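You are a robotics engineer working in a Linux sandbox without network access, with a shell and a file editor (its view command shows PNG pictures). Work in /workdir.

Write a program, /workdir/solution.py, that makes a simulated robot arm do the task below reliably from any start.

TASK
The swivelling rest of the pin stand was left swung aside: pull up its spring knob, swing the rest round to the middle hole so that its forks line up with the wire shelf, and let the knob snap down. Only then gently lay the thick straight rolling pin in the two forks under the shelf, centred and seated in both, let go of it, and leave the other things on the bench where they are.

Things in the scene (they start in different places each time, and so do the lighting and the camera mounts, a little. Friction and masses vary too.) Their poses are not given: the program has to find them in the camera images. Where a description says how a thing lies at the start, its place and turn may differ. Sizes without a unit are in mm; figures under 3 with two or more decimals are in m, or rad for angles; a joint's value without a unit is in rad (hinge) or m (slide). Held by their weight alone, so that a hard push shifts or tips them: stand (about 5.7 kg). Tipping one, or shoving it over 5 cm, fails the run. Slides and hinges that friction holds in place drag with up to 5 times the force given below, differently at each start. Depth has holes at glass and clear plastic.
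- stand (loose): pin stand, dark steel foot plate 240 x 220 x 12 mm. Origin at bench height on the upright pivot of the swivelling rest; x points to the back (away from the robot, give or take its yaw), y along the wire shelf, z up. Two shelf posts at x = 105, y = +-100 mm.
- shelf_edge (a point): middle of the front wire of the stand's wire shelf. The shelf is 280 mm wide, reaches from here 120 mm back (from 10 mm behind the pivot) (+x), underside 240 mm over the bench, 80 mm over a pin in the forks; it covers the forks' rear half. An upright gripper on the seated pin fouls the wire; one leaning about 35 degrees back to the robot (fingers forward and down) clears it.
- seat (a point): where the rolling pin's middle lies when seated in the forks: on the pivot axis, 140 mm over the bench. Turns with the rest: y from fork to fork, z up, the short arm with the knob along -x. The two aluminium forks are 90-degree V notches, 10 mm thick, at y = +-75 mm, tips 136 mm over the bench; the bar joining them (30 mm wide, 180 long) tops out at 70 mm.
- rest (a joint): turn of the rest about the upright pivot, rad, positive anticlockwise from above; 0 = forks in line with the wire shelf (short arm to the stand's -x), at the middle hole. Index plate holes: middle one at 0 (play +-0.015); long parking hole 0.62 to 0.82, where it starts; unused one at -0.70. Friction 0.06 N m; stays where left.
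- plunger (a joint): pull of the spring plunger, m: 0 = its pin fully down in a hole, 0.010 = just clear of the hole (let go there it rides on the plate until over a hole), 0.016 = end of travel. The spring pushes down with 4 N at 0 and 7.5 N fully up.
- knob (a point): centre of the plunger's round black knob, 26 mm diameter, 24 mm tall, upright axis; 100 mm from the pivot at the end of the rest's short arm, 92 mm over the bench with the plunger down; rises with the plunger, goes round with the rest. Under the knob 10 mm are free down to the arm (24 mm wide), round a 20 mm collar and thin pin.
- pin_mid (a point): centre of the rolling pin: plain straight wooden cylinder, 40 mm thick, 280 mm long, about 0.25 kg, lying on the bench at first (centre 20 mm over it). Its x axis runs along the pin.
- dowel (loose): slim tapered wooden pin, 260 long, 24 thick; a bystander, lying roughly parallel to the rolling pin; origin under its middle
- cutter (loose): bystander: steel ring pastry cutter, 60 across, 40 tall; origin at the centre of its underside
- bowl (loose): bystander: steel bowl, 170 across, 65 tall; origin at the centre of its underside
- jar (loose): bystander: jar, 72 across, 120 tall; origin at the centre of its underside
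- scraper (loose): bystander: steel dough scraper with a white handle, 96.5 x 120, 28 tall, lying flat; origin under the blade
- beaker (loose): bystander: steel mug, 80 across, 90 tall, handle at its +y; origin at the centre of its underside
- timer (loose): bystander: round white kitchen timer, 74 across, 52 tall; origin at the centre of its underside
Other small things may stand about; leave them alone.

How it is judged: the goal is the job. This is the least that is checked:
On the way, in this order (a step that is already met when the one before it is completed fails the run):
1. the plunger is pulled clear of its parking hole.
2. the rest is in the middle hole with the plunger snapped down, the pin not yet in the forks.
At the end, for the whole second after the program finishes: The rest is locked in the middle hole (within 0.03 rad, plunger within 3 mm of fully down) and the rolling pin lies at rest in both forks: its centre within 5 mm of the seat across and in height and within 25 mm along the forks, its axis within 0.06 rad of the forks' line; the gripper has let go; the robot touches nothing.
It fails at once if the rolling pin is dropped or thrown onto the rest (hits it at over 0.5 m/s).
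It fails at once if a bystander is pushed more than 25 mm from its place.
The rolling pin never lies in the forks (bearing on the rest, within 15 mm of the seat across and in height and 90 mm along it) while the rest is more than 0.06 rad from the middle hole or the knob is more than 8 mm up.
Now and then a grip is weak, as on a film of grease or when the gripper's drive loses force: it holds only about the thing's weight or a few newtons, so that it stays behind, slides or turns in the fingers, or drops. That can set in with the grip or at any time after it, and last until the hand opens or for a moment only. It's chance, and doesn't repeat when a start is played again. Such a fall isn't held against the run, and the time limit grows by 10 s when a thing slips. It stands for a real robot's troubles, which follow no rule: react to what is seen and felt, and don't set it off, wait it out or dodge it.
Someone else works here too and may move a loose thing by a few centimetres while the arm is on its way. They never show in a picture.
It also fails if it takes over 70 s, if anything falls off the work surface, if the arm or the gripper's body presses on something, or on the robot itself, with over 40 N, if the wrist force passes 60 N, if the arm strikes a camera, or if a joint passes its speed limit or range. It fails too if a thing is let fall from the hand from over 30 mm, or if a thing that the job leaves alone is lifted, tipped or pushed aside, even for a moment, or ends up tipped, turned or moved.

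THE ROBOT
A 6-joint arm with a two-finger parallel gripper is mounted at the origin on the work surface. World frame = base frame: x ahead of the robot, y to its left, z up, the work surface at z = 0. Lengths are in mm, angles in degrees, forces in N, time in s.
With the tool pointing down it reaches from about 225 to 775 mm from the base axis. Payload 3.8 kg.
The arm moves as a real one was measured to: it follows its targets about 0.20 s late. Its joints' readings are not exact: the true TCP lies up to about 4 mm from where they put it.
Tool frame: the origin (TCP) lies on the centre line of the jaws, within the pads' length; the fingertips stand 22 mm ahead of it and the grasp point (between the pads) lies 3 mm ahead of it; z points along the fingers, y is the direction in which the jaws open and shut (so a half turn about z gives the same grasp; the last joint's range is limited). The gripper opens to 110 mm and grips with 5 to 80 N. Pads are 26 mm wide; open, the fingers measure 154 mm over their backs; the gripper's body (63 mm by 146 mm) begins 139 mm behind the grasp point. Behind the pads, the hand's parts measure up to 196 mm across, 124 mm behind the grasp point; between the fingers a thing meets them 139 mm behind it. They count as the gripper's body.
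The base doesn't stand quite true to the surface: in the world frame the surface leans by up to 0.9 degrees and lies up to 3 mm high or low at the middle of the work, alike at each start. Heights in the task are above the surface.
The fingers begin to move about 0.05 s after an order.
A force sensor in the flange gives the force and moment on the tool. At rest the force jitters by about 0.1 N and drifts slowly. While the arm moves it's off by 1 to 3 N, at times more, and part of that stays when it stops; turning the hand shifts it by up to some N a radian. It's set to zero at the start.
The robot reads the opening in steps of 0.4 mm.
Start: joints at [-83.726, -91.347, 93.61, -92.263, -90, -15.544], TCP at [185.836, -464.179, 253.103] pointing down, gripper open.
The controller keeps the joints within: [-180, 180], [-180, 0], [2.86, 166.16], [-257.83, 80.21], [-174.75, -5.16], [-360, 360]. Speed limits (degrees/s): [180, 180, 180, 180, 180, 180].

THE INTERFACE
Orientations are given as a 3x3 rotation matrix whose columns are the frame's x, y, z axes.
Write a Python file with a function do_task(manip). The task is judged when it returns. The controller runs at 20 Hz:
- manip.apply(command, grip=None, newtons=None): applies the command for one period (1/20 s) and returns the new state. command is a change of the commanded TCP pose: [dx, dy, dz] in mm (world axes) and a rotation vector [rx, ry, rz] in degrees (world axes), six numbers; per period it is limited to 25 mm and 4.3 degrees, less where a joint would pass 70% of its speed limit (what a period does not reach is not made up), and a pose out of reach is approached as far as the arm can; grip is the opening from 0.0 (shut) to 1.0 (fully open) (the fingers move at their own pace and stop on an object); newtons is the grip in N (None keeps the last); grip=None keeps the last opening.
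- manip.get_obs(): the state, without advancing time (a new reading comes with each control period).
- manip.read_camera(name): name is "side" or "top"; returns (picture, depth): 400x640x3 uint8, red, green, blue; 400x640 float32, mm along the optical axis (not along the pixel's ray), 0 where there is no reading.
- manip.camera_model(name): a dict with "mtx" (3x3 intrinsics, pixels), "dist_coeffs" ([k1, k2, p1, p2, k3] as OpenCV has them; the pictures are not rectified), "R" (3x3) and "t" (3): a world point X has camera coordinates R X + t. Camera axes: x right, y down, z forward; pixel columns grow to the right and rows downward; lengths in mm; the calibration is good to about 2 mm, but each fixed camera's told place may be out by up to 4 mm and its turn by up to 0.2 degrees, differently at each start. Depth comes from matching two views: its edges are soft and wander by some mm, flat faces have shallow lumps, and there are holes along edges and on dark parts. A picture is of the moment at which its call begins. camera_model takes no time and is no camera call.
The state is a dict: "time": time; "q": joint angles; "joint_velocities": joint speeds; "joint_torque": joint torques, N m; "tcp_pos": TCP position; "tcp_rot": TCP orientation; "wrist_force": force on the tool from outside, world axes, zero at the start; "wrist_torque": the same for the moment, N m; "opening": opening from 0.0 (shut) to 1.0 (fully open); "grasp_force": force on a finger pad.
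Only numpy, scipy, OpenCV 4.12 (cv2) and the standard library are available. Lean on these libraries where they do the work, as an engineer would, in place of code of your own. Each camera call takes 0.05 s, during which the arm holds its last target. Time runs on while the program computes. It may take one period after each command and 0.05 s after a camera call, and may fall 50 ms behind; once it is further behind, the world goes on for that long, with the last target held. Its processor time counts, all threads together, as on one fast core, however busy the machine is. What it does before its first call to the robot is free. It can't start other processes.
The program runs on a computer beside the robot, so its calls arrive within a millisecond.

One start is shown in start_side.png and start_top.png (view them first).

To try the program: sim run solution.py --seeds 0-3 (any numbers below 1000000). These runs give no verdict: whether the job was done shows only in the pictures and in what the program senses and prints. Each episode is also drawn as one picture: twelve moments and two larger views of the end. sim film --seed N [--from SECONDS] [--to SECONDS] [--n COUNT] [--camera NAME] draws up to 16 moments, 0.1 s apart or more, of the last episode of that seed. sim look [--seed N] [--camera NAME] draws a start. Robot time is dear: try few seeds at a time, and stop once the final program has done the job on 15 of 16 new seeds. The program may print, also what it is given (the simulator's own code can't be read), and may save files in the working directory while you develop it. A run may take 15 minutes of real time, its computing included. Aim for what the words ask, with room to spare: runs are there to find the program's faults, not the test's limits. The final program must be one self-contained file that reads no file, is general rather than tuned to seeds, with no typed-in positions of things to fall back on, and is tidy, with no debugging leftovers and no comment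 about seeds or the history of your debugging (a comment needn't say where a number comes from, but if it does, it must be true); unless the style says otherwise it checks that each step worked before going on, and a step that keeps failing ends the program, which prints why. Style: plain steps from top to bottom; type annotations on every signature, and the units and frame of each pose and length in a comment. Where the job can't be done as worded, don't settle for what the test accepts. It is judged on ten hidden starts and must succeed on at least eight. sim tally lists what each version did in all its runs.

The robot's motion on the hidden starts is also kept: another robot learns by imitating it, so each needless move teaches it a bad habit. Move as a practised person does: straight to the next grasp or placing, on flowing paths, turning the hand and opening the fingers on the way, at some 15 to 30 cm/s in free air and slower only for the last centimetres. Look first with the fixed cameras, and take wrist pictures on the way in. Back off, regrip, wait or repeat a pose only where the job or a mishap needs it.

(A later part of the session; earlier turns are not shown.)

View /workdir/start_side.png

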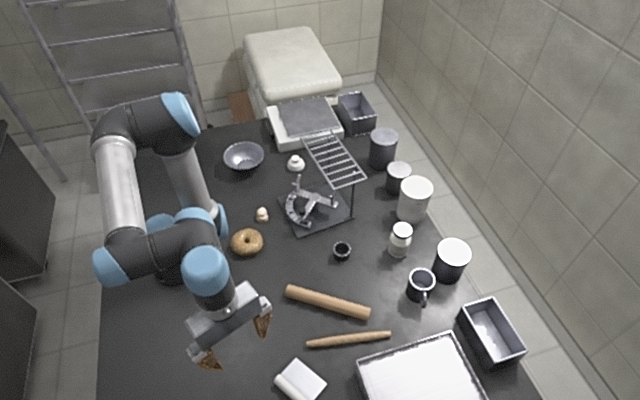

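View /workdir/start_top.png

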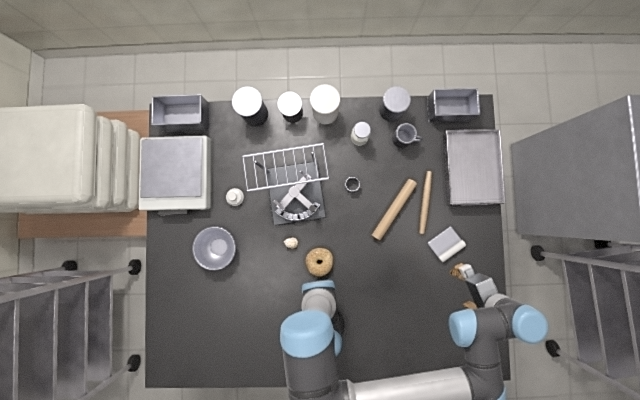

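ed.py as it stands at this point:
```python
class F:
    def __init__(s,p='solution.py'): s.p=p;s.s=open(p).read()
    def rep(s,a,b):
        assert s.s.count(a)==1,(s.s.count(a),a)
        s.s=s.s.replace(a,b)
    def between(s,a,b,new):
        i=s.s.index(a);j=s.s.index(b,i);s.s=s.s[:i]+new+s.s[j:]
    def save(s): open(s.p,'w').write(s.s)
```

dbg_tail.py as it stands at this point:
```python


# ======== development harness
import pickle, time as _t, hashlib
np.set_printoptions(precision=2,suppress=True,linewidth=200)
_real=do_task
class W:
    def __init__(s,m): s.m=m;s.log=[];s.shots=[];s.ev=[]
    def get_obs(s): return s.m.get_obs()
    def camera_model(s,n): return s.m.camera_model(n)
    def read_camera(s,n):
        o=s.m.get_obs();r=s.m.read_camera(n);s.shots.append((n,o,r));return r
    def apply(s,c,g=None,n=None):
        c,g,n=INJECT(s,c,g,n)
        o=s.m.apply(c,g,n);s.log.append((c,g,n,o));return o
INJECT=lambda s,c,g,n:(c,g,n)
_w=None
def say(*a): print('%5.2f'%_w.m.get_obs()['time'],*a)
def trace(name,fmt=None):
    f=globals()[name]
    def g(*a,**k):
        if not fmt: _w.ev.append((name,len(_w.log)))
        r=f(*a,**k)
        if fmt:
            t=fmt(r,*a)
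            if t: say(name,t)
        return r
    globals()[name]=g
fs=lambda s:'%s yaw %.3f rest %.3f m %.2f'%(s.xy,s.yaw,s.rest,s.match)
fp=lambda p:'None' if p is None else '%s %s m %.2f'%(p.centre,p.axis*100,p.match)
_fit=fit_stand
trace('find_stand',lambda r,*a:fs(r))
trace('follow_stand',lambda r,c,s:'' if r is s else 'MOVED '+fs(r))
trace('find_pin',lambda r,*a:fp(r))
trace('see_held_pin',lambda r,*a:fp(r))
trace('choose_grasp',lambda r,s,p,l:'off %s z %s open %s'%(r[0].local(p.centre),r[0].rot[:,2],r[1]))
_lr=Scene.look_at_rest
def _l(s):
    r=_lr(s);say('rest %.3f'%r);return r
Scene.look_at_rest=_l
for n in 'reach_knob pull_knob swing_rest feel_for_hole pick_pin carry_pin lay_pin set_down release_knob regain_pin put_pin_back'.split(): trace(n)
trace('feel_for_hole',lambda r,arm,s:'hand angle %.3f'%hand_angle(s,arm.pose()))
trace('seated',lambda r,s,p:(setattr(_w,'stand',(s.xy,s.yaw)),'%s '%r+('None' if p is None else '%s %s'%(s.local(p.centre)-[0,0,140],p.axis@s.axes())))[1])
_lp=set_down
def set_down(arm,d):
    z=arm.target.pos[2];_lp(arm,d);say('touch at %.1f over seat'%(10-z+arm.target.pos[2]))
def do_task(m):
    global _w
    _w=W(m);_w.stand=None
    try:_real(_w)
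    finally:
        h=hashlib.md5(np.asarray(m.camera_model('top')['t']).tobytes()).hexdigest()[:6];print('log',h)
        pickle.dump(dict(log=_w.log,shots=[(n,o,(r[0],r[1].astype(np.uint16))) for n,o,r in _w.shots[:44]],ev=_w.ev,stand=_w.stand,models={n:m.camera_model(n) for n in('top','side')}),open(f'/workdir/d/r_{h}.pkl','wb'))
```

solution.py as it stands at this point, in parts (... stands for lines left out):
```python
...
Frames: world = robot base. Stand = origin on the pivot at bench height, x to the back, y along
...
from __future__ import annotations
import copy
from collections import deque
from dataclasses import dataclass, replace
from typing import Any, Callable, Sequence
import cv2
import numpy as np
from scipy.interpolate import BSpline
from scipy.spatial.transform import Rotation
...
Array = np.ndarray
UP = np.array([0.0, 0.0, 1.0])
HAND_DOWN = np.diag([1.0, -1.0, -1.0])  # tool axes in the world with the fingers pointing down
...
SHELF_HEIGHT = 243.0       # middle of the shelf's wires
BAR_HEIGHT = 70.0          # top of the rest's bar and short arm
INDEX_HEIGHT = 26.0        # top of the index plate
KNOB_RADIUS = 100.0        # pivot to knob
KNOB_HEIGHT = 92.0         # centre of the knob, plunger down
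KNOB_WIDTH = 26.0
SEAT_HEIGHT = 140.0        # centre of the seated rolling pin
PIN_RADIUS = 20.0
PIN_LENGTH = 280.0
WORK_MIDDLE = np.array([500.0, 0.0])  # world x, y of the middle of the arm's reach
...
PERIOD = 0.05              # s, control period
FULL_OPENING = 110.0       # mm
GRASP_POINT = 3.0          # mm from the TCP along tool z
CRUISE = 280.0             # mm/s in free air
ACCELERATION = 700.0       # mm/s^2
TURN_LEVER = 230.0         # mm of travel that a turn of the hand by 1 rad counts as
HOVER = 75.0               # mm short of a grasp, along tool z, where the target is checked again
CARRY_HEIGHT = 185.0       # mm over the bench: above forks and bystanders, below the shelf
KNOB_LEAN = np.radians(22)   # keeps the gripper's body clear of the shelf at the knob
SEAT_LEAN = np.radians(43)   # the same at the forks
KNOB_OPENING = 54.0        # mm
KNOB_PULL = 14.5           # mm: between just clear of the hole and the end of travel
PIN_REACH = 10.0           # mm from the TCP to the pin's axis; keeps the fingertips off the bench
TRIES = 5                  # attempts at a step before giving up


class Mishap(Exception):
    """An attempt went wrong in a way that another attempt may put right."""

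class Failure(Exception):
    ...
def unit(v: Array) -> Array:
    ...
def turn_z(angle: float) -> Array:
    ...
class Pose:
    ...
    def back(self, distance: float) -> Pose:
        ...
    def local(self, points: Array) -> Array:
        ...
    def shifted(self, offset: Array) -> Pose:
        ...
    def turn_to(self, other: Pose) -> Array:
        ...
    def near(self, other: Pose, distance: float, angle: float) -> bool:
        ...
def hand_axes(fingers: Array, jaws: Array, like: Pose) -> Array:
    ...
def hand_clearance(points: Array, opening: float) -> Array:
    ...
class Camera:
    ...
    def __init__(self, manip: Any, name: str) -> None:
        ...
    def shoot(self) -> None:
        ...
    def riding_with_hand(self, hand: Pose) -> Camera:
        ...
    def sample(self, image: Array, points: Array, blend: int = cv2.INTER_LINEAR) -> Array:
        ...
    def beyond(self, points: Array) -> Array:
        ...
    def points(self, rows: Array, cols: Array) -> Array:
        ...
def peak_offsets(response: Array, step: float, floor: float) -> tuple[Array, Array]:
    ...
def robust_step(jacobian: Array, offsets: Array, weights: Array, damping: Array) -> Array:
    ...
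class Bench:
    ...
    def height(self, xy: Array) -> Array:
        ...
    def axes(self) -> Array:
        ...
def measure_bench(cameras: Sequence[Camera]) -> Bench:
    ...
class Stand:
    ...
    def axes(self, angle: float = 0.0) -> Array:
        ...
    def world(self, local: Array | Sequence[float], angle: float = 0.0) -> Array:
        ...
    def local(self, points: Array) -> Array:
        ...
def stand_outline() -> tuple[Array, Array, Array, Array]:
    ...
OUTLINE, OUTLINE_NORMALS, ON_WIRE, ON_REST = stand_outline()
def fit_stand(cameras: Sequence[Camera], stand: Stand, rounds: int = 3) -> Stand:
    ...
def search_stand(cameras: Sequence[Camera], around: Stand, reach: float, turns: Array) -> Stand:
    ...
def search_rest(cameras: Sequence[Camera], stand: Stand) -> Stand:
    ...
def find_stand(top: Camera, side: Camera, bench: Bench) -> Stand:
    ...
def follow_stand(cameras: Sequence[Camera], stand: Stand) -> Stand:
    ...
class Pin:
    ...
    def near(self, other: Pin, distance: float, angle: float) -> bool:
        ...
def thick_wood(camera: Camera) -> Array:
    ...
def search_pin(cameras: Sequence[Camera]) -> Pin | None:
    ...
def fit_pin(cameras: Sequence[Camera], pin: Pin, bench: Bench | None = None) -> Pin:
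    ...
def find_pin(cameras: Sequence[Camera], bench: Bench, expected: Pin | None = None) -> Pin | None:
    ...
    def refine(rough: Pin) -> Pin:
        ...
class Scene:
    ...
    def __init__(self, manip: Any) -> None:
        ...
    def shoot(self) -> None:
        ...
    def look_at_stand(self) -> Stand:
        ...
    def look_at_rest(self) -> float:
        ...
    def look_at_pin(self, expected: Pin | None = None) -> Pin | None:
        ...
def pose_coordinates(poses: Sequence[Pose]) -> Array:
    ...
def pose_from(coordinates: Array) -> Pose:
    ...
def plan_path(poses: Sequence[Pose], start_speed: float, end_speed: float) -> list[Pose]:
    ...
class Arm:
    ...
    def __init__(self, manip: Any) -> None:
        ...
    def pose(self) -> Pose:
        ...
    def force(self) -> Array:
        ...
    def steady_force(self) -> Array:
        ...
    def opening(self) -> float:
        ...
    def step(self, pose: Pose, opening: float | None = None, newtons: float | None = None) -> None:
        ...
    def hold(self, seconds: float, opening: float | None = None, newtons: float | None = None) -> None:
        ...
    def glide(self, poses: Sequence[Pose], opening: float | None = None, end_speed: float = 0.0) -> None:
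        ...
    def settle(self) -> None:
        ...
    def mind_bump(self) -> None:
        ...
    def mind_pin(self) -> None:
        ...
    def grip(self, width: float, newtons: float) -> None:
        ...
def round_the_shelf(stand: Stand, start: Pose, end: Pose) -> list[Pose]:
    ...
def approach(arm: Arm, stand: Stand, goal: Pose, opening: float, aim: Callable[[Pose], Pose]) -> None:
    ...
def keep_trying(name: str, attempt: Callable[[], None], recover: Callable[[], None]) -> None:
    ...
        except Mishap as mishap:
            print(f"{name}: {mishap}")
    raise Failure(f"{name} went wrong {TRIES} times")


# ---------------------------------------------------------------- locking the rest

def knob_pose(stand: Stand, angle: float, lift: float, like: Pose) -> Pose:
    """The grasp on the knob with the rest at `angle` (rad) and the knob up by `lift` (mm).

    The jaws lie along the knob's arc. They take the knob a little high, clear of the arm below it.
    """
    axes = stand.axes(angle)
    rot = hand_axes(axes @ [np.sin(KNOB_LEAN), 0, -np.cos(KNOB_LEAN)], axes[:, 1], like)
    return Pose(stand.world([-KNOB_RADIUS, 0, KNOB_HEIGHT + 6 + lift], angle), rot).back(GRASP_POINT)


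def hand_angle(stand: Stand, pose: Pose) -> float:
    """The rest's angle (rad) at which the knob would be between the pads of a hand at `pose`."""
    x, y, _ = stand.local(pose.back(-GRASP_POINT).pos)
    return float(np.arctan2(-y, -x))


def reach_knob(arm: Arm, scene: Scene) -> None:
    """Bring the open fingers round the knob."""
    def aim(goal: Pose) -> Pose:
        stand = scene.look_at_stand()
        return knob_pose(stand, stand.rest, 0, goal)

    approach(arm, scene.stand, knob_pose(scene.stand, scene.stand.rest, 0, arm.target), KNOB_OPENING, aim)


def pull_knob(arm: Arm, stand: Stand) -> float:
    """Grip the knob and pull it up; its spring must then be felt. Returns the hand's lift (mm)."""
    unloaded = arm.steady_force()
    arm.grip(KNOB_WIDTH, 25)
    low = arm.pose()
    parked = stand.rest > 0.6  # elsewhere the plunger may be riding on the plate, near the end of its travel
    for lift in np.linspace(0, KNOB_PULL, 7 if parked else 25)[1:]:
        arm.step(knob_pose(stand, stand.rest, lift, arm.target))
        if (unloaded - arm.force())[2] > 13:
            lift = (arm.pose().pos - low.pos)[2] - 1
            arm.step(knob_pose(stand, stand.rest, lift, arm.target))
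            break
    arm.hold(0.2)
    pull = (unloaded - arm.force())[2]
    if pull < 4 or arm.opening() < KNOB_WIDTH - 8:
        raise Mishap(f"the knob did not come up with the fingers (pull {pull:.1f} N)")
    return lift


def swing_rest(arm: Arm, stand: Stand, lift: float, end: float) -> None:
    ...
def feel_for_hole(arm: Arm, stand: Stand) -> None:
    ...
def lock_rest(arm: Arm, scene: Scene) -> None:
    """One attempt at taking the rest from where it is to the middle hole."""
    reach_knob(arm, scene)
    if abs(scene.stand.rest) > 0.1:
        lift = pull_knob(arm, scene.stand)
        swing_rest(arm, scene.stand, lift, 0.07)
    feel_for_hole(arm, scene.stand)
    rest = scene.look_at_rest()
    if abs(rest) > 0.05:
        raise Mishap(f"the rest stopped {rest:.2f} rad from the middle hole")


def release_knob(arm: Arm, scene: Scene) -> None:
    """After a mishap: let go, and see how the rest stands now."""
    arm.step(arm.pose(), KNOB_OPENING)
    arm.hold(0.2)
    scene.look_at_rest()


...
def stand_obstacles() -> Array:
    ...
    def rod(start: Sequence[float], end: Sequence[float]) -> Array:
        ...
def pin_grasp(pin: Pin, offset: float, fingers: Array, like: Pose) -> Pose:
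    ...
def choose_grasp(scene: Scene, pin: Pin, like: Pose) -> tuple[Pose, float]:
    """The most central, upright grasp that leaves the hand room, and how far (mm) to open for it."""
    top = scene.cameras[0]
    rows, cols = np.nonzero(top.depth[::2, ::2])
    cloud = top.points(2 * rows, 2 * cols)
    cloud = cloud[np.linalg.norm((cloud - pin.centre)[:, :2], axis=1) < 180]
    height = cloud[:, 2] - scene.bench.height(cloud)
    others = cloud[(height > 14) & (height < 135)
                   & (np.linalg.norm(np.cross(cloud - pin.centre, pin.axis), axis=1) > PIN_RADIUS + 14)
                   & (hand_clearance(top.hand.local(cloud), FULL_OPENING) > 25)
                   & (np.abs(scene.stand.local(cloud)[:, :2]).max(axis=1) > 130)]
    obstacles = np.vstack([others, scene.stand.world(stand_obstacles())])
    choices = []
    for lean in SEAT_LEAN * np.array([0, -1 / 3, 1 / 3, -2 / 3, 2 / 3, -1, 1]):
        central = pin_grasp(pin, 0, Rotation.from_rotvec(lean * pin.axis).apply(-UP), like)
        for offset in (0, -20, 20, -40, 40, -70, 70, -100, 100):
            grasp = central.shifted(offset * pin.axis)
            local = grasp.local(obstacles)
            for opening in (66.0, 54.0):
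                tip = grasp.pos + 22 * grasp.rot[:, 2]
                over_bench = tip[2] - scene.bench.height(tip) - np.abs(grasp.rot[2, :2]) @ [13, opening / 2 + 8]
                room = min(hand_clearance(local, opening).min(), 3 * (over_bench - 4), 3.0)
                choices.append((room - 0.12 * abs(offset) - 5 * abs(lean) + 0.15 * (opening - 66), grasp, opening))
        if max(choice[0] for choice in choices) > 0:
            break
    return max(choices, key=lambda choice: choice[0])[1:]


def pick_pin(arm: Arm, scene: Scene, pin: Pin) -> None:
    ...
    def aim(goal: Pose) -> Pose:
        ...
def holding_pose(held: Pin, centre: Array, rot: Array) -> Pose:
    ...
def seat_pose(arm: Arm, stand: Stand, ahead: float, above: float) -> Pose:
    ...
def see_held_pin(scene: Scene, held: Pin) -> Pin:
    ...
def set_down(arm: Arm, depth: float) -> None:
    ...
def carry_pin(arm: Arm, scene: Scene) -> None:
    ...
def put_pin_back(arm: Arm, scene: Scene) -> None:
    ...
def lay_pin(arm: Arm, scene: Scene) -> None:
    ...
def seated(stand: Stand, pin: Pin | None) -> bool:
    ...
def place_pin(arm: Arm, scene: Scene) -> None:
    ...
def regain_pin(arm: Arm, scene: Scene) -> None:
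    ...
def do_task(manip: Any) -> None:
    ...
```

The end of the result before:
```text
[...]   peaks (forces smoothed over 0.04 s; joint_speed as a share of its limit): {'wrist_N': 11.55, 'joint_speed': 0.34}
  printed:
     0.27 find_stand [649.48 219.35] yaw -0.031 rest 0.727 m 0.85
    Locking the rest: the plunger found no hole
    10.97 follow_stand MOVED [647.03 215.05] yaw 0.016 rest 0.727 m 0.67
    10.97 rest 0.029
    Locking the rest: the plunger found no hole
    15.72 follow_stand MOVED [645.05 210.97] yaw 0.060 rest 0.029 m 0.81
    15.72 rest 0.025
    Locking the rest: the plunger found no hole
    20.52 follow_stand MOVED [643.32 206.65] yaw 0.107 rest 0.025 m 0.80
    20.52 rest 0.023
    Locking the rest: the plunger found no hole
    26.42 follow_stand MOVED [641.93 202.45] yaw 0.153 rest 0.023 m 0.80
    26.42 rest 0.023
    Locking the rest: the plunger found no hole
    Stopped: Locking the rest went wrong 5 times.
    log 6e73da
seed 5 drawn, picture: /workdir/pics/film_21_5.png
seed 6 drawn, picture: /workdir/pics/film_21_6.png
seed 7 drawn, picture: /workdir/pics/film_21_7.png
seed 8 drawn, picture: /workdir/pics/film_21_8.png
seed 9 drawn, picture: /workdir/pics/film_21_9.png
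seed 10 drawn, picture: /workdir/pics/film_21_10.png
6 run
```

```bash
cd /workdir; cat > feel.py <<'E'
import pickle,sys,numpy as np,cv2
rows=[]
for h in sys.argv[1:]:
    d=pickle.load(open(f'd/r_{h}.pkl','rb'));i=[i for n,i in d['ev'] if n=='feel_for_hole'][0]
    O=[l[3] for l in d['log'][i:i+38]];F=np.array([o['wrist_force'] for o in O]);y=O[5]['tcp_rot'][:,1];y=y*np.sign(y[1])
    P=np.array([o['tcp_pos'] for o in O]);print(h)
    print(' s ',' '.join('%4.1f'%v for v in (P-P[4])@y))
    print(' F ',' '.join('%4.1f'%v for v in -(F-F[4])@y))
    print(' Fz',' '.join('%4.1f'%v for v in (F-F[4])[:,2]))
    print(' gf',' '.join('%4.1f'%o['grasp_force'] for o in O))
E
python3 feel.py 0eff6d c7e7a6 ed75a3 a04c55 f1079f 6e73da 8361b2 662cdd 648bf2 50ce8a
```

```text
0eff6d
 s  -0.8 -0.5 -0.2 -0.1  0.0  0.1  0.1  0.4  0.9  1.5  2.1  2.8  3.8  4.8  5.7  6.6  7.5  8.3  9.2 10.1 11.0 11.7 12.4 13.0 13.8 14.7 15.6 16.5 17.4 18.3 19.2 20.1 21.0 21.8 22.7 23.6 24.4 24.8
 F   1.0  0.2 -0.3 -0.1  0.0  0.1  0.1  0.4  0.1  1.3  2.9  1.7 -0.1 -0.5 -0.1  0.3  0.4  1.2  0.9  1.9  1.5  3.4  6.6  8.6  6.6  6.3  6.9  6.8  7.3  6.5  6.5  7.4  6.5  6.4  6.5  6.6  5.4  5.6
 Fz -7.4  0.1  1.1 -0.0  0.0  0.2 -0.1  0.4  0.9  0.7  0.9 -0.1 -0.4 -0.3 -0.0  0.1  0.2  0.2  0.5  0.9  0.2  0.4  0.5  0.1  0.5  0.5  0.1  0.5  0.6  0.6  1.2  0.2  1.1  0.8  0.5  1.0  1.2  1.3
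 gf 25.0  0.0  0.0  0.0  0.0  0.0  0.0  0.0  0.0  0.2  1.2  0.8  0.0  0.0  0.0  0.0  0.0  0.4  0.5  0.5  0.5  1.6  2.7  3.8  3.1  3.1  3.2  3.2  3.2  3.2  3.2  3.2  3.2  3.3  3.3  3.3  3.0  3.0
c7e7a6
 s  -0.9 -0.5 -0.2 -0.1  0.0  0.1  0.2  0.4  0.9  1.5  2.0  2.7  3.7  4.6  5.5  6.4  7.4  8.2  9.0  9.9 10.8 11.6 12.2 12.9 13.8 14.7 15.6 16.5 17.4 18.3 19.2 20.1 21.0 21.9 22.7 23.6 24.4 24.8
 F   1.6 -0.4 -0.3  0.0  0.0  0.1  0.2 -0.2 -0.1  0.9  3.6  3.1  1.0  1.3  1.0  1.2  1.3  2.6  2.4  2.8  2.4  4.7  7.4  8.6  7.0  7.1  6.4  6.8  7.3  6.7  6.6  7.3  6.9  7.5  7.4  7.6  6.5  6.2
 Fz -7.0  0.4  1.3  0.4  0.0  0.2  0.4  0.6  1.2  0.9  1.5  1.6 -0.5  1.9  1.6  1.6  1.5  1.5  2.2  2.2  2.0  2.4  1.8  1.6  2.4  1.5  2.2  2.3  2.5  2.5  3.0  3.0  2.4  2.6  2.9  2.9  3.1  2.7
 gf 25.0  0.0  0.0  0.0  0.0  0.0  0.0  0.0  0.0  0.5  1.6  1.7  0.8  0.7  0.5  0.4  0.5  1.2  1.2  1.2  1.2  2.1  3.3  3.8  3.1  3.3  3.3  3.3  3.3  3.3  3.3  3.3  3.3  3.3  3.3  3.3  3.1  3.0
ed75a3
 s  -0.9 -0.5 -0.2 -0.1  0.0  0.1  0.1  0.4  0.9  1.5  2.0  2.6  3.4  4.2  5.3  6.3  7.4  8.4  9.2  9.9 10.7 11.6 12.5 13.4 14.0 14.7 15.7 16.6 17.5 18.4 19.3 20.2 21.0 21.9 22.8 23.7 24.5 24.9
 F   1.9  0.3  0.3  0.7  0.0  0.2  0.5  0.6  0.2  1.3  4.0  4.4  4.7  4.5  2.0 -0.1  0.3  0.0  1.2  3.3  3.3  3.0  3.4  4.5  6.6  6.3  5.7  5.4  5.8  5.9  6.0  6.1  6.1  5.8  6.1  6.3  5.7  5.3
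 Fz -7.3 -0.0  0.8  0.9  0.0 -0.6 -0.5 -0.2 -0.2  0.0  0.9  0.8  0.8  0.7 -0.1 -0.1 -0.0 -0.2 -0.4 -0.3 -0.5 -0.2  0.1 -0.1 -0.1 -0.3 -0.1 -0.3  0.2  0.1  0.7  0.6 -0.0 -0.1 -0.5  0.1  0.2  0.1
 gf 25.0  0.0  0.0  0.0  0.0  0.0  0.0  0.0  0.0  0.5  1.6  2.0  2.1  1.8  1.0  0.0  0.0  0.0  0.7  1.3  1.3  1.3  1.3  2.2  3.4  2.9  2.6  2.8  2.8  2.8  2.8  2.8  2.8  2.8  2.8  2.8  2.6  2.5
a04c55
 s  -0.7 -0.4 -0.2 -0.1  0.0  0.1  0.2  0.4  0.9  1.5  2.2  2.7  3.4  4.3  5.1  6.3  7.4  8.4  9.3 10.1 10.9 11.7 12.6 13.5 14.3 14.9 15.5 16.4 17.3 18.2 19.1 20.0 20.8 21.7 22.6 23.5 24.4 25.1
 F   0.8  0.8  0.3  0.3  0.0  0.2  0.0  0.5  0.7  0.3  2.2  4.0  4.1  4.3  4.1  0.3  0.2 -0.2  0.3  1.8  2.7  2.6  2.2  1.9  3.5  6.0  8.4  7.2  7.2  7.8  7.2  7.3  7.6  7.1  8.0  8.1  7.4  6.6
 Fz -7.4  0.3  0.9  0.3  0.0  0.0  0.3 -0.0  0.3  0.2  0.8  0.9  0.1  1.1  0.7  0.5 -0.8 -0.3  0.1  0.2  0.6  0.9  0.6  0.5  0.4  0.3  0.3  0.8  0.7  0.3  0.7  1.4  0.8  1.4  0.7  1.1  0.4  1.4
 gf 25.0  0.0  0.0  0.0  0.0  0.0  0.0  0.0  0.0  0.0  1.1  2.0  2.1  2.1  1.9  0.3  0.0  0.0  0.0  0.7  1.2  1.2  1.2  1.2  2.2  3.4  4.4  3.6  3.7  3.8  3.8  3.8  3.8  3.8  3.8  3.9  3.9  3.6
f1079f
 s  -1.1 -0.6 -0.3 -0.1  0.0  0.1  0.2  0.4  0.9  1.4  2.0  2.8  3.9  4.8  5.6  6.3  7.1  8.0  8.9  9.6 10.2 10.9 11.8 12.7 13.6 14.5 15.4 16.3 17.2 18.1 19.0 19.8 20.7 21.6 22.5 23.4 24.1 24.6
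 F   3.7  0.2  0.3 -0.1  0.0 -0.3  0.7  0.5  0.5  2.7  3.0  1.9  0.2  0.4  3.2  4.1  3.9  3.3  3.3  6.3  9.3  9.1  8.6  8.3  8.6  8.9  8.6  8.5  8.5  8.7  8.4  8.8  8.6  9.2  9.2  8.3  7.8  7.7
 Fz -7.4  0.0  1.6  0.5  0.0  0.3  0.1 -0.3  0.3  1.2  0.9 -0.6  0.6  0.4  0.2 -0.2 -0.1 -0.6  0.2  0.6  0.0  0.2 -0.1  0.5  0.5  0.7  0.9  1.1  0.5  0.5  0.7  1.2  1.2  1.0  1.3  1.6  1.3  1.9
 gf 25.0  0.0  0.0  0.0  0.0  0.0  0.0  0.0  0.0  1.1  1.2  0.5  0.0  0.1  1.1  1.4  1.4  1.4  1.6  2.8  4.2  4.2  3.9  4.1  4.1  4.1  4.1  4.1  4.1  4.1  4.2  4.2  4.2  4.2  4.2  4.2  4.0  3.9
6e73da
 s  -1.0 -0.6 -0.2 -0.1  0.0  0.0  0.1  0.4  0.9  1.5  2.2  3.1  3.9  4.8  5.7  6.6  7.5  8.3  9.2  9.9 10.6 11.2 11.9 12.9 13.8 14.7 15.6 16.5 17.4 18.3 19.2 20.1 21.0 21.9 22.8 23.6 24.4 24.8
 F   1.0  0.2  0.4 -0.0  0.0  0.0  0.4  0.1  0.1  1.4  0.5  0.4  1.0  0.4  0.2  0.3  0.6  1.8  1.5  3.5  5.7  8.6  7.1  6.5  7.3  7.4  7.4  7.2  7.2  6.2  6.2  6.9  6.3  6.8  6.8  6.6  6.0  5.7
 Fz -7.5  0.1  1.2  0.1  0.0 -0.1 -0.2  0.1 -0.2  0.5 -0.6 -0.6  0.3  0.5  0.1  0.2 -0.1  0.8  0.0  0.1  0.3  1.0  0.5  0.5  0.5  1.2  1.1  0.5  0.7  1.0  1.5  1.0  1.0  2.0  1.3  1.3  1.3  1.1
 gf 25.0  0.0  0.0  0.0  0.0  0.0  0.0  0.0  0.0  0.5  0.0  0.0  0.0  0.0  0.0  0.0  0.6  0.6  0.5  1.5  2.6  3.8  3.2  3.0  3.2  3.1  3.1  3.1  3.1  3.2  3.2  3.2  3.2  3.2  3.2  3.2  3.0  2.9
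8361b2
 s  -1.1 -0.7 -0.2 -0.0  0.0  0.1  0.3  0.7  1.3  2.1  2.9  3.7  4.6  5.3  6.2  7.0  8.0  8.7  9.3  9.8 10.5 10.1  9.8  9.7  9.6  9.7  9.8 10.0 10.3 10.5 10.5  9.6  7.2  3.1 -2.8 -10.3 -19.1 -28.9
 F   2.7  1.7 -0.4 -0.4  0.0  0.5  0.7  1.8  2.3  1.6  1.0  1.5  2.2  3.3  3.1  3.2  2.5  5.1  7.8 10.1  2.0  1.4  0.8  1.3  1.6  0.7 -0.0  0.8  1.7 -0.2 -0.2 -0.8 -0.6 -0.1 -0.1  0.1 -0.5 -1.0
 Fz -7.8 -0.3  0.1 -0.2  0.0  0.0  0.7 -0.0 -0.9 -0.2 -0.1 -0.5  0.2  0.6  1.3  1.0  1.3  4.4  6.0  7.6  0.2  0.3 -0.7 -1.0 -0.9 -1.1 -2.2 -1.0 -0.8 -1.3 -0.6  0.3 -0.5  0.0 -0.8 -0.8 -0.1 -1.0
 gf 25.0  0.0  1.1  0.9  0.8  0.7  0.4  0.1  0.0  0.0  0.0  0.0  0.4  0.7  0.7  0.7  0.8  2.1  3.3  4.8  0.0  0.0  0.0  0.0  0.0  0.0  0.0  0.0  0.0  0.0  0.0  0.0  0.0  0.0  0.0  0.0  0.0  0.0
662cdd
 s  -1.3 -0.7 -0.3 -0.1  0.0  0.1  0.4  0.8  1.3  2.2  3.1  3.9  4.8  5.7  6.5  7.3  8.2  9.1  9.7 10.3 10.9 11.6 11.2 10.8 10.7 10.7 10.7 10.9 11.1 11.5 11.8 11.8 10.8  8.2  3.6 -3.0 -11.4 -21.4
 F   2.0 -0.0 -0.3 -0.2  0.0  0.3  0.1  1.8  0.2  0.1  0.2 -0.7  0.0  1.0  1.1  1.0  1.6  2.8  5.7  8.7  9.3  0.1  0.1 -0.8 -0.6  0.3 -0.2 -0.4 -0.4 -0.5  0.1 -0.1 -0.8 -1.3 -1.2 -2.4 -1.5 -1.4
 Fz -7.4  0.4  0.0 -0.4  0.0 -0.2  0.1  1.9  0.0  0.4 -0.4 -0.1 -0.3  1.0  0.8  1.5  1.4  2.8  4.7  7.4  8.4 -0.0 -0.1 -0.2 -0.4 -1.4 -1.5 -1.9 -1.5 -0.7 -0.7 -0.3 -0.2 -0.8 -1.4 -0.4 -1.3 -0.9
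 gf 25.0  0.0  0.0  0.0  0.0  0.0  0.1  0.9  0.1  0.0  0.0  0.0  0.0  0.6  0.7  0.6  0.6  1.6  3.0  4.7  4.9  0.0  0.0  0.0  0.0  0.0  0.0  0.0  0.0  0.0  0.0  0.0  0.0  0.0  0.0  0.0  0.0  0.0
648bf2
 s  -0.9 -0.5 -0.2 -0.1  0.0  0.1  0.4  0.9  1.4  1.8  2.4  3.2  4.3  5.4  6.3  7.3  8.2  9.0  9.9 10.8 11.7 12.5 13.1 13.6 14.4 15.1 14.6 14.3 14.1 14.1 14.2 14.4 14.7 15.1 15.4 15.3 14.0 11.0
 F   2.5  0.1  0.2  0.1  0.0  0.1  0.3  0.9  2.9  5.1  6.0  6.2  4.4  2.6  2.4  1.8  2.4  3.8  3.2  3.0  2.9  5.1  8.0 11.4  8.8  0.7  0.7  0.7  0.3  0.2  0.9  0.4  1.3  1.3 -0.5 -1.0 -0.4 -0.5
 Fz -7.6  0.1  0.2 -0.1  0.0  0.2  0.1  0.1  2.7  4.6  5.9  6.1 -0.2  1.8  0.4  1.1  0.8  2.7  2.7  2.3  1.9  3.2  3.9  4.4  4.1 -0.5 -0.7 -0.4 -0.5 -1.2 -1.2 -1.4 -1.6 -1.2 -0.4  0.1 -0.5  1.1
 gf 25.0  0.0  0.0  0.0  0.0  0.0  0.0  0.2  1.3  2.3  2.8  2.9  1.2  1.0  0.8  0.7  0.6  1.3  1.2  1.2  1.2  2.3  3.6  5.1  4.3  0.0  0.0  0.0  0.0  0.0  0.0  0.0  0.0  0.0  0.0  0.0  0.0  0.0
50ce8a
 s  -0.8 -0.5 -0.2 -0.1  0.0  0.1  0.4  0.9  1.4  2.0  2.7  3.5  4.7  5.6  6.5  7.5  8.4  9.2 10.1 11.0 11.9 12.7 13.4 14.0 14.5 15.4 16.0 15.5 15.1 15.0 15.0 15.1 15.3 15.7 16.2 16.6 16.7 15.5
 F  -1.1  0.2 -0.1  0.2  0.0  0.4  0.1  0.2  1.4  3.7  3.6  3.1  0.9  0.6 -0.7 -0.2 -0.1  1.1  0.9  0.6  0.2  1.7  4.5  7.7 10.2  7.8 -0.6 -0.9 -1.0 -1.1 -0.6  0.3  0.4 -0.5 -0.6 -1.1 -1.7 -2.2
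 Fz -6.8  0.1  0.3  0.0  0.0  0.3  0.3  0.5  2.5  4.2  3.7  3.2  0.2  0.9  0.8  0.5 -0.0  1.5  1.4  1.1  1.5  2.0  2.8  3.4  4.9  4.0 -0.0 -0.3 -0.4 -0.5 -1.1 -1.7 -1.5 -1.3 -1.4 -0.0 -0.3  0.4
 gf 25.0  0.0  0.0  0.0  0.0  0.0  0.0  0.0  1.0  1.9  1.9  1.3  0.4  0.3  0.1  0.0  0.0  0.7  0.6  0.6  0.6  1.4  2.6  4.0  5.1  4.1  0.0  0.0  0.0  0.0  0.0  0.0  0.0  0.0  0.0  0.0  0.0  0.0
```

```bash
cd /workdir; cat > sw.py <<'E'
import pickle,sys,numpy as np
for h in sys.argv[1:]:
    d=pickle.load(open(f'd/r_{h}.pkl','rb'));e={}
    for n,i in d['ev']: e.setdefault(n,i)
    O=[l[3] for l in d['log']];F=np.array([o['wrist_force'] for o in O]);u=F[e['pull_knob']-3:e['pull_knob']].mean(0)
    a=e['swing_rest'];I=range(a-1,a+26);sg=np.sign(O[a+25]['tcp_rot'][1,1])
    print(h,'drag',' '.join('%4.1f'%(-sg*(F[i]-u)@O[i]['tcp_rot'][:,1]) for i in I));print(h,'pull',' '.join('%4.1f'%(u-F[i])[2] for i in I))
E
python3 sw.py 0eff6d c7e7a6 ed75a3 a04c55 f1079f 6e73da 8361b2 662cdd 648bf2 50ce8a
python3 - <<'E'
import pickle,numpy as np
np.set_printoptions(precision=1,suppress=True)
d=pickle.load(open('d/r_f1079f.pkl','rb'));i=[i for n,i in d['ev'] if n=='carry_pin'][0]
for c,g,n,o in d['log'][i-14:i+22]: print(round(o['time'],2),o['tcp_pos'],round(o['opening']*110,1),round(o['grasp_force'],1),o['wrist_force'])
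E
cat > rb.py <<'E'
import pickle,sys
from solution import *
import solution
class R:
    def __init__(s,d): s.d=d;s.k=0
    def camera_model(s,n): return s.d['models'][n]
    def get_obs(s): return s.d['shots'][s.k][1]
    def read_camera(s,n):
        a=s.d['shots'][s.k];s.k+=1;assert a[0]==n;return a[2][0],a[2][1].astype(np.float32)
if __name__=='__main__':
 for h in sys.argv[1:]:
    d=pickle.load(open(f'd/r_{h}.pkl','rb'));m=R(d);sc=Scene(m);out=[]
    for k in range(3,min(12,len(d['shots'])//2)):
        m.k=2*k;sc.look_at_rest();s=sc.stand
        if abs(s.rest)<.1: out.append('%.3f/%.3f'%(s.rest,fit_stand(sc.cameras[:1],s).rest))
    print(h,*out)
E
python3 rb.py 0eff6d c7e7a6 ed75a3 a04c55 f1079f 6e73da 8361b2 662cdd 648bf2 50ce8a
```

```text
0eff6d drag  0.6  0.6  0.7  1.0  1.3  1.5  2.3  1.5  1.7  1.9  1.7  2.3  2.4  1.4  2.5  1.0  2.2  2.4  1.6  1.3  1.6  1.8  0.7  0.8  1.2  0.9  1.1
0eff6d pull  7.3  7.7  7.9  7.3  7.6  7.5  8.8  8.3  8.6  9.1  7.7  8.6  8.3  8.4  7.8  7.5  7.0  6.1  7.1  7.1  7.6  7.9  7.7  7.6  7.8  8.1  8.0
c7e7a6 drag  3.0  2.8  2.9  3.0  3.0  3.3  3.5  3.5  3.9  3.7  3.9  4.4  4.3  5.3  5.1  4.6  3.9  3.5  4.0  4.9  4.7  5.7  3.9  3.7  4.6  5.0  4.1
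c7e7a6 pull  7.0  7.2  7.0  7.5  7.5  7.5  7.8  7.5  7.4  7.0  8.2  7.4  6.9  6.1  5.7  6.2  7.0  6.0  6.3  6.6  7.2  7.2  6.5  6.8  7.1  5.5  6.8
ed75a3 drag  1.7  2.2  2.4  2.7  2.7  3.0  2.9  2.7  2.3  2.3  3.0  3.5  3.1  2.2  2.5  2.2  1.7  2.3  2.1  1.0  2.4  1.1  1.0  1.0  1.0  0.7  1.3
ed75a3 pull  6.6  7.4  7.4  7.1  7.7  7.8  7.6  7.5  6.7  7.9  7.5  8.0  8.1  7.0  6.9  6.6  7.6  7.6  6.7  7.7  7.6  7.2  7.5  6.4  6.6  7.1  6.8
a04c55 drag  2.2  2.7  3.1  3.0  3.8  3.4  3.2  3.1  3.2  3.5  3.0  2.7  2.3  3.0  2.2  1.8  1.6  1.2  1.4  0.5  0.5  0.1  0.3  0.1 -0.9 -1.5 -1.8
a04c55 pull  6.6  7.3  7.2  7.5  7.4  7.6  7.6  7.7  7.7  7.2  7.3  7.7  7.5  7.3  7.9  8.1  7.4  6.8  7.0  7.0  7.5  6.7  7.4  6.5  7.1  6.7  6.5
f1079f drag  3.0  3.5  3.3  3.6  3.7  3.5  4.4  4.8  4.5  5.3  4.7  3.4  5.1  4.9  4.8  5.6  5.3  5.0  3.7  4.4  3.8  4.4  4.1  4.0  4.1  3.3  3.6
f1079f pull  6.6  7.4  7.5  7.4  7.4  7.1  7.3  8.1  7.8  7.4  7.5  7.2  6.6  6.9  7.4  7.9  7.0  7.7  8.3  7.5  6.8  7.0  7.6  7.4  7.7  8.4  7.6
6e73da drag  1.8  2.3  2.0  2.1  2.3  1.9  1.9  2.2  2.1  2.8  2.0  2.8  2.5  2.3  1.3  1.2  1.6  2.2  2.7  2.1  2.7  2.2  1.1  1.5  1.3  1.2  1.2
6e73da pull  7.5  7.5  7.8  7.9  7.6  7.6  7.4  7.4  7.7  7.5  7.7  7.9  8.4  6.8  6.7  6.9  6.9  7.9  7.6  7.9  7.6  8.4  8.1  7.9  6.4  7.3  7.4
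8361b2 drag  1.8  2.3  2.4  2.7  2.8  3.0  3.4  2.0  3.0  2.8  2.4  3.0  2.5  1.5  1.4  2.1  2.6  0.8  1.0 -0.2  0.0  0.6  0.4 -0.7  0.2  0.4 -0.9
8361b2 pull  7.7  7.4  7.6  7.6  7.8  7.8  7.5  8.0  8.6  8.1  7.9  8.0  7.8  7.8  8.3  7.2  6.7  7.6  7.6  7.2  6.9  8.1  8.3  7.0  8.0  7.8  7.4
662cdd drag  0.3  0.2  0.9  0.8  0.9  1.4  2.1  2.5  2.7  2.2  3.1  2.5  1.5  2.2  2.1  2.6  2.6  2.9  4.2  2.5  1.3  2.5  1.9  3.1  2.3  3.1  2.8
662cdd pull  7.7  7.5  7.8  7.6  7.9  7.8  8.5  7.6  7.1  8.3  7.8  7.7  7.8  8.2  7.0  7.8  7.5  7.8  7.9  7.6  7.8  8.1  7.5  7.8  8.3  8.4  8.4
648bf2 drag  2.3  2.3  1.9  2.2  2.3  2.4  3.0  2.4  2.5  2.3  2.8  2.9  2.4  2.5  3.3  2.9  1.0  2.0  2.0  2.4  2.6  2.9  3.1  2.3  2.2  2.1  2.1
648bf2 pull  7.3  7.6  8.1  8.1  8.6  7.7  7.5  7.2  7.4  7.7  7.7  7.4  7.0  6.3  7.7  7.8  7.7  6.9  6.9  7.2  8.2  7.4  7.2  7.0  7.2  7.9  7.6
50ce8a drag  1.8  1.9  1.8  1.7  2.3  2.7  2.0  2.1  2.1  2.1  2.1  1.9  1.4  1.5  0.5  0.6  0.5  0.3  0.8 -0.2 -0.4 -0.6 -0.8 -0.6 -0.7 -1.8 -1.5
50ce8a pull  6.9  7.5  7.4  7.5  7.5  7.1  7.0  7.1  7.5  7.5  7.2  7.8  7.3  8.3  6.9  6.9  6.7  7.6  7.2  7.9  7.1  7.2  7.4  7.1  7.6  7.0  7.8
19.4 [ 494.3 -330.1   39.5] 65.9 0.0 [-0.5 -1.1  0.1]
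19.45 [ 494.3 -330.    37.2] 65.9 0.0 [-0.3 -0.6  0.5]
19.5 [ 494.3 -330.    35.1] 65.9 0.0 [-0.4 -1.1  0.1]
19.55 [ 494.2 -330.    33.4] 65.9 0.0 [-0.8 -1.  -0.6]
19.6 [ 494.2 -330.    32.2] 65.9 0.0 [-0.8 -1.  -0.3]
19.65 [ 494.2 -330.    31.4] 65.9 0.0 [-0.6 -1.  -0.4]
19.7 [ 494.2 -330.    30.9] 65.9 0.0 [-0.4 -0.7 -0.2]
19.75 [ 494.2 -330.    30.6] 65.9 0.0 [-0.5 -0.8  0.4]
19.8 [ 494.2 -330.    30.4] 57.0 0.0 [-0.5 -0.8  0.2]
19.85 [ 494.3 -330.    30.3] 40.3 3.3 [ 3.8 -1.  -1. ]
19.9 [ 494.3 -330.    30.3] 37.8 10.0 [-0.5 -0.9  1. ]
19.95 [ 494.3 -330.    30.3] 37.8 10.0 [-0.8 -0.8  1.4]
20.0 [ 494.3 -330.    30.3] 36.7 45.0 [-1.1 -0.3  1.9]
20.05 [ 494.3 -330.    30.3] 36.7 45.0 [-1.2 -0.1  1.9]
20.1 [ 494.3 -330.    30.2] 37.1 18.4 [-1.  -0.8  1.1]
20.15 [ 494.3 -330.    30.3] 37.1 15.6 [-0.2 -1.1 -1.2]
20.2 [ 494.2 -329.9   30.6] 37.4 15.3 [-0.2 -0.9 -2.2]
20.25 [ 494.1 -329.9   31.6] 37.4 15.3 [-0.6 -1.1 -2.6]
20.3 [ 494.1 -329.8   33.7] 37.4 15.2 [-0.4 -0.7 -3.3]
20.35 [ 494.  -329.8   37.1] 37.4 15.2 [-0.3 -0.8 -3.5]
20.4 [ 494.1 -329.8   41.9] 36.7 15.2 [-1.5  0.   0.1]
20.45 [ 494.3 -330.1   48.6] 33.1 15.6 [-0.4 -0.6  7.7]
20.5 [ 494.8 -330.7   57.4] 17.1 6.5 [ 0.9 -2.2 11. ]
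20.55 [ 494.6 -330.4   66.6] 6.1 0.0 [-1.1 -0.4 -1.5]
20.6 [ 494.6 -330.4   76.1] 2.1 0.0 [-0.3 -0.5 -0.1]
20.65 [ 494.8 -330.5   83.9] 0.7 0.0 [ 0.6 -0.8  1.1]
20.7 [ 494.7 -330.5   89.3] 0.4 0.0 [ 0.3 -0.7  0.6]
20.75 [ 494.6 -330.4   92.8] 9.6 0.0 [-0.3 -1.3  0.3]
20.8 [ 494.5 -330.2   95. ] 26.4 0.0 [-0.5 -0.7 -0.3]
20.85 [ 494.4 -330.2   96.4] 44.5 0.0 [-0.3 -0.6 -0.1]
20.9 [ 494.3 -330.1   97.6] 53.5 0.0 [-0.2 -1.1 -0.6]
20.95 [ 494.3 -330.    99. ] 56.3 0.0 [-0.3 -1.4 -1. ]
21.0 [ 494.2 -329.9  101.1] 57.4 0.0 [-0.5 -1.3 -1.8]
21.05 [ 494.2 -329.9  104.1] 57.7 0.0 [-0.6 -1.3 -0.7]
21.1 [ 494.2 -329.9  107.9] 58.1 0.0 [-0.5 -0.9 -1.1]
21.15 [ 494.3 -330.   112.1] 58.1 0.0 [-0.8 -0.7 -1.3]
0eff6d 0.019/0.017 0.016/0.018 0.012/0.016 0.013/0.014 0.012/0.015 0.012/0.015
c7e7a6 0.027/0.025 0.026/0.024 0.024/0.022 0.028/0.024
ed75a3 0.021/0.016 0.025/0.022 0.026/0.022 0.020/0.019
a04c55 0.029/0.027 0.021/0.022 0.025/0.026 0.023/0.023
f1079f 0.025/0.023 0.025/0.022 0.025/0.022 0.027/0.026 0.023/0.023 0.024/0.022 0.023/0.022 0.023/0.022 0.023/0.024
6e73da 0.029/0.028 0.025/0.022 0.023/0.021 0.023/0.019 0.024/0.020 0.023/0.020 0.021/0.018 0.023/0.019
8361b2 -0.015/-0.017 -0.007/-0.009 -0.008/-0.010 -0.003/-0.003 0.015/0.011 0.011/0.007
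662cdd -0.019/-0.025 -0.008/-0.010 -0.009/-0.011 -0.010/-0.011 -0.010/-0.008 -0.024/-0.021 0.009/0.008
648bf2 -0.007/-0.011 -0.003/-0.006 -0.005/-0.005 -0.004/-0.004 0.012/0.006
50ce8a -0.017/-0.017 -0.006/-0.003 -0.004/-0.003 -0.011/-0.008 0.014/0.017 0.030/0.031
```

```bash
cd /workdir; python3 - <<'E'
from ed import F
f=F()
f.between("def pull_knob","def release_knob",'''def swung(pose: Pose, stand: Stand, angle: float) -> Pose:
    """The pose carried round the stand's pivot by `angle` (rad)."""
    turn, pivot = stand.axes(angle) @ stand.axes().T, stand.world([0, 0, 0])
    return Pose(pivot + turn @ (pose.pos - pivot), turn @ pose.rot)


def pull_knob(arm: Arm, stand: Stand, unloaded: Array) -> None:
    """Grip the knob and pull it up; its spring must then be felt. `unloaded` is the free hand's force (N)."""
    arm.grip(KNOB_WIDTH, 25)
    low = arm.target
    parked = stand.rest > 0.6  # elsewhere the plunger may be riding on the plate, near the end of its travel
    for lift in np.linspace(0, KNOB_PULL, 7 if parked else 25)[1:]:
        arm.step(low.shifted(lift * UP))
        if not parked and (unloaded - arm.force())[2] > 12:
            arm.step(arm.pose().shifted(-1.5 * UP))
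            break
    arm.hold(0.2)
    pull = (unloaded - arm.force())[2]
    if pull < SPRING_PULL:
        raise Mishap(f"the knob did not come up with the fingers (pull {pull:.1f} N)")


def swing_rest(arm: Arm, stand: Stand, unloaded: Array) -> None:
    """Carry the raised knob along its arc to the middle hole, giving way along the radius."""
    start, start_force = arm.target, arm.force()
    give = 0.0  # mm towards the pivot
    count = round((0.5 + 1.1 * abs(stand.rest)) / PERIOD)
    for t in np.linspace(0, 1, count + 1)[1:]:
        turn = -stand.rest * t * t * (3 - 2 * t)
        axes = stand.axes(stand.rest + turn)
        _, drag, push = (arm.steady_force() - unloaded) @ axes
        if -push < SPRING_PULL:
            raise Mishap("the knob slipped down in the fingers")
        if abs(drag) > 8:
            raise Mishap("the rest does not swing freely")
        radial = (arm.force() - start_force) @ axes[:, 0]
        give += 0.025 * (radial - np.clip(radial, -2, 2))
        arm.step(swung(start, stand, turn).shifted(give * axes[:, 0]))
    arm.hold(0.15)


def drop_plunger(arm: Arm, scene: Scene, unloaded: Array) -> bool:
    """Aim the plunger by sight, lead it half way into the hole and let it snap down.

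    Returns whether it was felt to enter: on the plate, its spring would have stopped pulling.
    """
    start = arm.target
    rest = scene.look_at_rest()
    still_to_come = hand_angle(scene.stand, start) - hand_angle(scene.stand, scene.cameras[0].hand)
    miss = rest + still_to_come
    if abs(miss) > 0.15:
        raise Mishap(f"the rest did not come along with the hand ({miss:.2f} rad are left)")
    entered = True
    for share, sink in [(0.4, 0.5), (0.8, 1.5), (1, 3), (1, 4.5), (1, 6), (1, 7.5), (1, 7.5), (1, 7.5), (1, 7.5)]:
        arm.step(swung(start, scene.stand, -share * miss).shifted(-sink * UP))  # sink: mm
        if (unloaded - arm.force())[2] < 2:
            entered = False
            break
    arm.hold(0.15, KNOB_OPENING)
    return entered


def lock_rest(arm: Arm, scene: Scene) -> None:
    """One attempt at taking the rest from where it is to the middle hole."""
    reach_knob(arm, scene)
    unloaded = arm.steady_force()
    pull_knob(arm, scene.stand, unloaded)
    swing_rest(arm, scene.stand, unloaded)
    entered = drop_plunger(arm, scene, unloaded)
    rest = scene.look_at_rest()
    if abs(rest) > (0.05 if entered else 0.028):  # so near the hole, the spring draws the plunger in
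        raise Mishap(f"the rest stopped {rest:.2f} rad from the middle hole")


''')
f.rep("PIN_REACH = 10.0","SPRING_PULL = 4.8          # N, the least that shows the raised knob to be in the fingers\nPIN_REACH = 10.0")
f.rep("def knob_pose(stand: Stand, angle: float, lift: float, like: Pose)","def knob_pose(stand: Stand, like: Pose)")
f.rep('''The grasp on the knob with the rest at `angle` (rad) and the knob up by `lift` (mm).

    The jaws lie along the knob's arc. They take the knob a little high, clear of the arm below it.
    """
    axes = stand.axes(angle)''','''The grasp on the knob: jaws along its arc, and a little high, clear of the arm below it."""
    axes = stand.axes(stand.rest)''')
f.rep("KNOB_HEIGHT + 6 + lift], angle)","KNOB_HEIGHT + 6], stand.rest)")
f.between("def reach_knob","def swung","")
f.rep('''    reach_knob(arm, scene)
''','''    approach(arm, scene.stand, knob_pose(scene.stand, arm.target), KNOB_OPENING,
             lambda goal: knob_pose(scene.look_at_stand(), goal))
''')
f.rep('''& (hand_clearance(top.hand.local(cloud), FULL_OPENING) > 25)''','''& (hand_clearance(top.hand.local(cloud), FULL_OPENING) > 25) & sharp''')
f.rep('''    cloud = cloud[np.linalg.norm((cloud - pin.centre)[:, :2], axis=1) < 180]
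''','''    # Next to the arm's outline, depth is blurred into heights at which there is nothing.
    nearest = cv2.erode(np.where(top.depth > 0, top.depth, np.float32(1e4)), np.ones((11, 11), np.uint8))
    sharp = (top.depth - nearest)[2 * rows, 2 * cols] < 140
    cloud = cloud[sharp & (np.linalg.norm((cloud - pin.centre)[:, :2], axis=1) < 180)]
''')
f.rep("> 25) & sharp","> 25)")
f.save()
f=F('dbg_tail.py')
f.rep("reach_knob pull_knob swing_rest feel_for_hole","lock_rest pull_knob swing_rest drop_plunger")
f.rep("trace('feel_for_hole',lambda r,arm,s:'hand angle %.3f'%hand_angle(s,arm.pose()))","trace('drop_plunger',lambda r,*a:'entered %s'%r)")
f.save()
E
cat solution.py dbg_tail.py > dbg.py; sim run dbg.py --seeds 5-8
```

```text
seed 5: ran (17.14 s, 0.14 s of it while the program computed)
  peaks (forces smoothed over 0.04 s; joint_speed as a share of its limit): {'wrist_N': 9.88, 'joint_speed': 0.44}
  printed:
     0.24 find_stand [656.54  94.52] yaw 0.028 rest 0.626 m 0.84
     6.39 rest 0.019
     6.99 drop_plunger entered True
     7.09 rest -0.005
     7.09 find_pin [ 464.83 -126.98   19.85] [ 72.71 -68.65   0.64] m 1.00
     7.09 seated False [-197.78 -215.99 -120.  ] [ 0.71 -0.71 -0.  ]
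     7.09 choose_grasp off [ 0. -0. 10.] z [ 0. -0. -1.] open 66.0
     8.99 find_pin [ 464.78 -128.39   19.86] [ 73.15 -68.18   0.64] m 0.65
     9.54 find_pin [ 464.05 -128.49   19.85] [ 73.73 -67.55   0.64] m 0.55
    12.59 find_pin [563.93  75.67 182.17] [  7.6  -99.71   0.84] m 0.75
    12.59 see_held_pin [ 3.83  1.46 10.74] [100.   0.   0.] m 0.00
    13.49 find_pin [647.87  94.42 161.05] [  3.32 -99.94   0.38] m 0.77
    13.49 see_held_pin [ 3.63  2.32 11.63] [100.   0.   0.] m 0.00
    14.84 touch at -0.2 over seat
    15.84 find_pin [655.98  94.47 139.44] [-2.27 99.97 -0.38] m 0.97
    15.84 seated True [ 0.51 -0.21 -1.69] [ 0.01  1.   -0.  ]
    The rest is locked and the rolling pin lies in its forks.
    log 0eff6d
seed 6: ran (19.29 s, 0.19 s of it while the program computed)
  peaks (forces smoothed over 0.04 s; joint_speed as a share of its limit): {'wrist_N': 11.2, 'joint_speed': 0.39}
  printed:
     0.29 find_stand [593.45 126.76] yaw 0.069 rest 0.822 m 0.86
     6.54 rest 0.023
     7.14 drop_plunger entered True
     7.24 rest 0.004
     7.24 find_pin [ 385.8  -444.97   19.74] [78.01 62.56  0.55] m 0.98
     7.24 seated False [-246.68 -555.98 -120.  ] [ 0.82  0.57 -0.  ]
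     7.24 choose_grasp off [-0. -0. 10.] z [ 0.  0. -1.] open 66.0
    10.14 find_pin [ 385.51 -445.08   19.74] [78.3  62.2   0.55] m 0.61
    10.69 find_pin [ 384.77 -446.01   19.74] [78.43 62.03  0.55] m 0.60
    14.79 find_pin [502.31 103.01 183.29] [-3.55 99.93  0.83] m 0.84
    14.79 see_held_pin [ 0.12 -1.71  9.73] [100.   0.   0.] m 0.00
    15.69 find_pin [584.5  126.15 160.9 ] [-6.69 99.77 -0.8 ] m 0.75
    15.69 see_held_pin [-0.08 -2.48 10.34] [100.   0.   0.] m 0.00
    16.99 touch at 0.3 over seat
    17.99 find_pin [592.   126.64 139.63] [-5.53 99.85  0.07] m 0.94
    17.99 seated True [-0.32 -0.31 -0.94] [0.01 1.   0.  ]
    The rest is locked and the rolling pin lies in its forks.
    log c7e7a6
seed 7: ran (18.56 s, 0.26 s of it while the program computed)
  peaks (forces smoothed over 0.04 s; joint_speed as a share of its limit): {'wrist_N': 8.57, 'joint_speed': 0.41}
  printed:
     0.36 find_stand [687.39 122.26] yaw 0.004 rest 0.681 m 0.70
     6.71 rest 0.037
     7.31 drop_plunger entered True
     7.41 rest 0.003
     7.41 find_pin [ 574.16 -284.02   21.05] [ 92.92 -36.95   0.94] m 1.00
     7.41 seated False [-114.81 -405.8  -120.  ] [ 0.93 -0.37 -0.  ]
     7.41 choose_grasp off [-0.  0. 10.] z [ 0.01 -0.   -1.  ] open 66.0
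     9.76 find_pin [ 572.86 -284.6    21.03] [ 93.12 -36.44   0.95] m 0.63
    10.31 find_pin [ 573.55 -284.95   21.04] [ 93.07 -36.55   0.94] m 0.67
    13.96 find_pin [595.26 102.99 182.74] [  4.49 -99.89   1.17] m 0.74
    13.96 see_held_pin [ 3.42  2.2  10.17] [100.   0.   0.] m 0.00
    14.86 find_pin [678.15 122.33 162.18] [ -0.28 -99.98   1.86] m 0.74
    14.86 see_held_pin [ 3.29  2.88 10.55] [100.   0.   0.] m 0.00
    16.26 touch at -0.7 over seat
    17.26 find_pin [686.27 122.25 139.51] [ 0.87 99.98 -1.6 ] m 0.93
    17.26 seated True [ 0.22 -0.17 -2.16] [ 0.01  1.   -0.01]
    The rest is locked and the rolling pin lies in its forks.
    log ed75a3
seed 8: ran (18.91 s, 0.26 s of it while the program computed)
  peaks (forces smoothed over 0.04 s; joint_speed as a share of its limit): {'wrist_N': 11.04, 'joint_speed': 0.46}; upsets: ['pin was moved 16 mm at 9.2 s']
  printed:
     0.36 find_stand [577.58 193.3 ] yaw 0.253 rest 0.798 m 0.75
     6.71 rest 0.040
     7.31 drop_plunger entered True
     7.41 rest 0.004
     7.41 find_pin [ 394.03 -231.03   20.15] [-96.07  27.77  -0.47] m 0.98
     7.41 seated False [-283.71 -365.05 -120.  ] [-0.86  0.51 -0.  ]
     7.41 choose_grasp off [ 0. -0. 10.] z [ 0. -0. -1.] open 66.0
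     9.71 find_pin [ 405.44 -218.37   20.17] [-95.89  28.36  -0.47] m 0.72
     9.71 choose_grasp off [ 0. -0. 10.] z [ 0. -0. -1.] open 66.0
    10.16 find_pin [ 405.54 -218.39   20.17] [-95.89  28.37  -0.47] m 0.74
    10.86 find_pin [ 405.67 -218.54   20.17] [-95.92  28.26  -0.47] m 0.66
    14.41 find_pin [489.17 152.91 180.44] [ 27.95 -95.98   2.37] m 0.72
    14.41 see_held_pin [2.37 3.88 9.76] [100.   0.   0.] m 0.00
    15.31 find_pin [569.78 191.51 161.22] [ 24.38 -96.98   1.03] m 0.71
    15.31 see_held_pin [ 2.43  3.83 10.01] [100.   0.   0.] m 0.00
    16.61 touch at 0.0 over seat
    17.61 find_pin [576.78 193.36 139.34] [-24.15  97.04  -0.4 ] m 0.94
    17.61 seated True [-0.29 -0.23 -0.48] [ 0.01  1.   -0.  ]
    The rest is locked and the rolling pin lies in its forks.
    log a04c55
seed 5 drawn, picture: /workdir/pics/film_25_5.png
seed 6 drawn, picture: /workdir/pics/film_25_6.png
seed 7 drawn, picture: /workdir/pics/film_25_7.png
seed 8 drawn, picture: /workdir/pics/film_25_8.png
4 run
```

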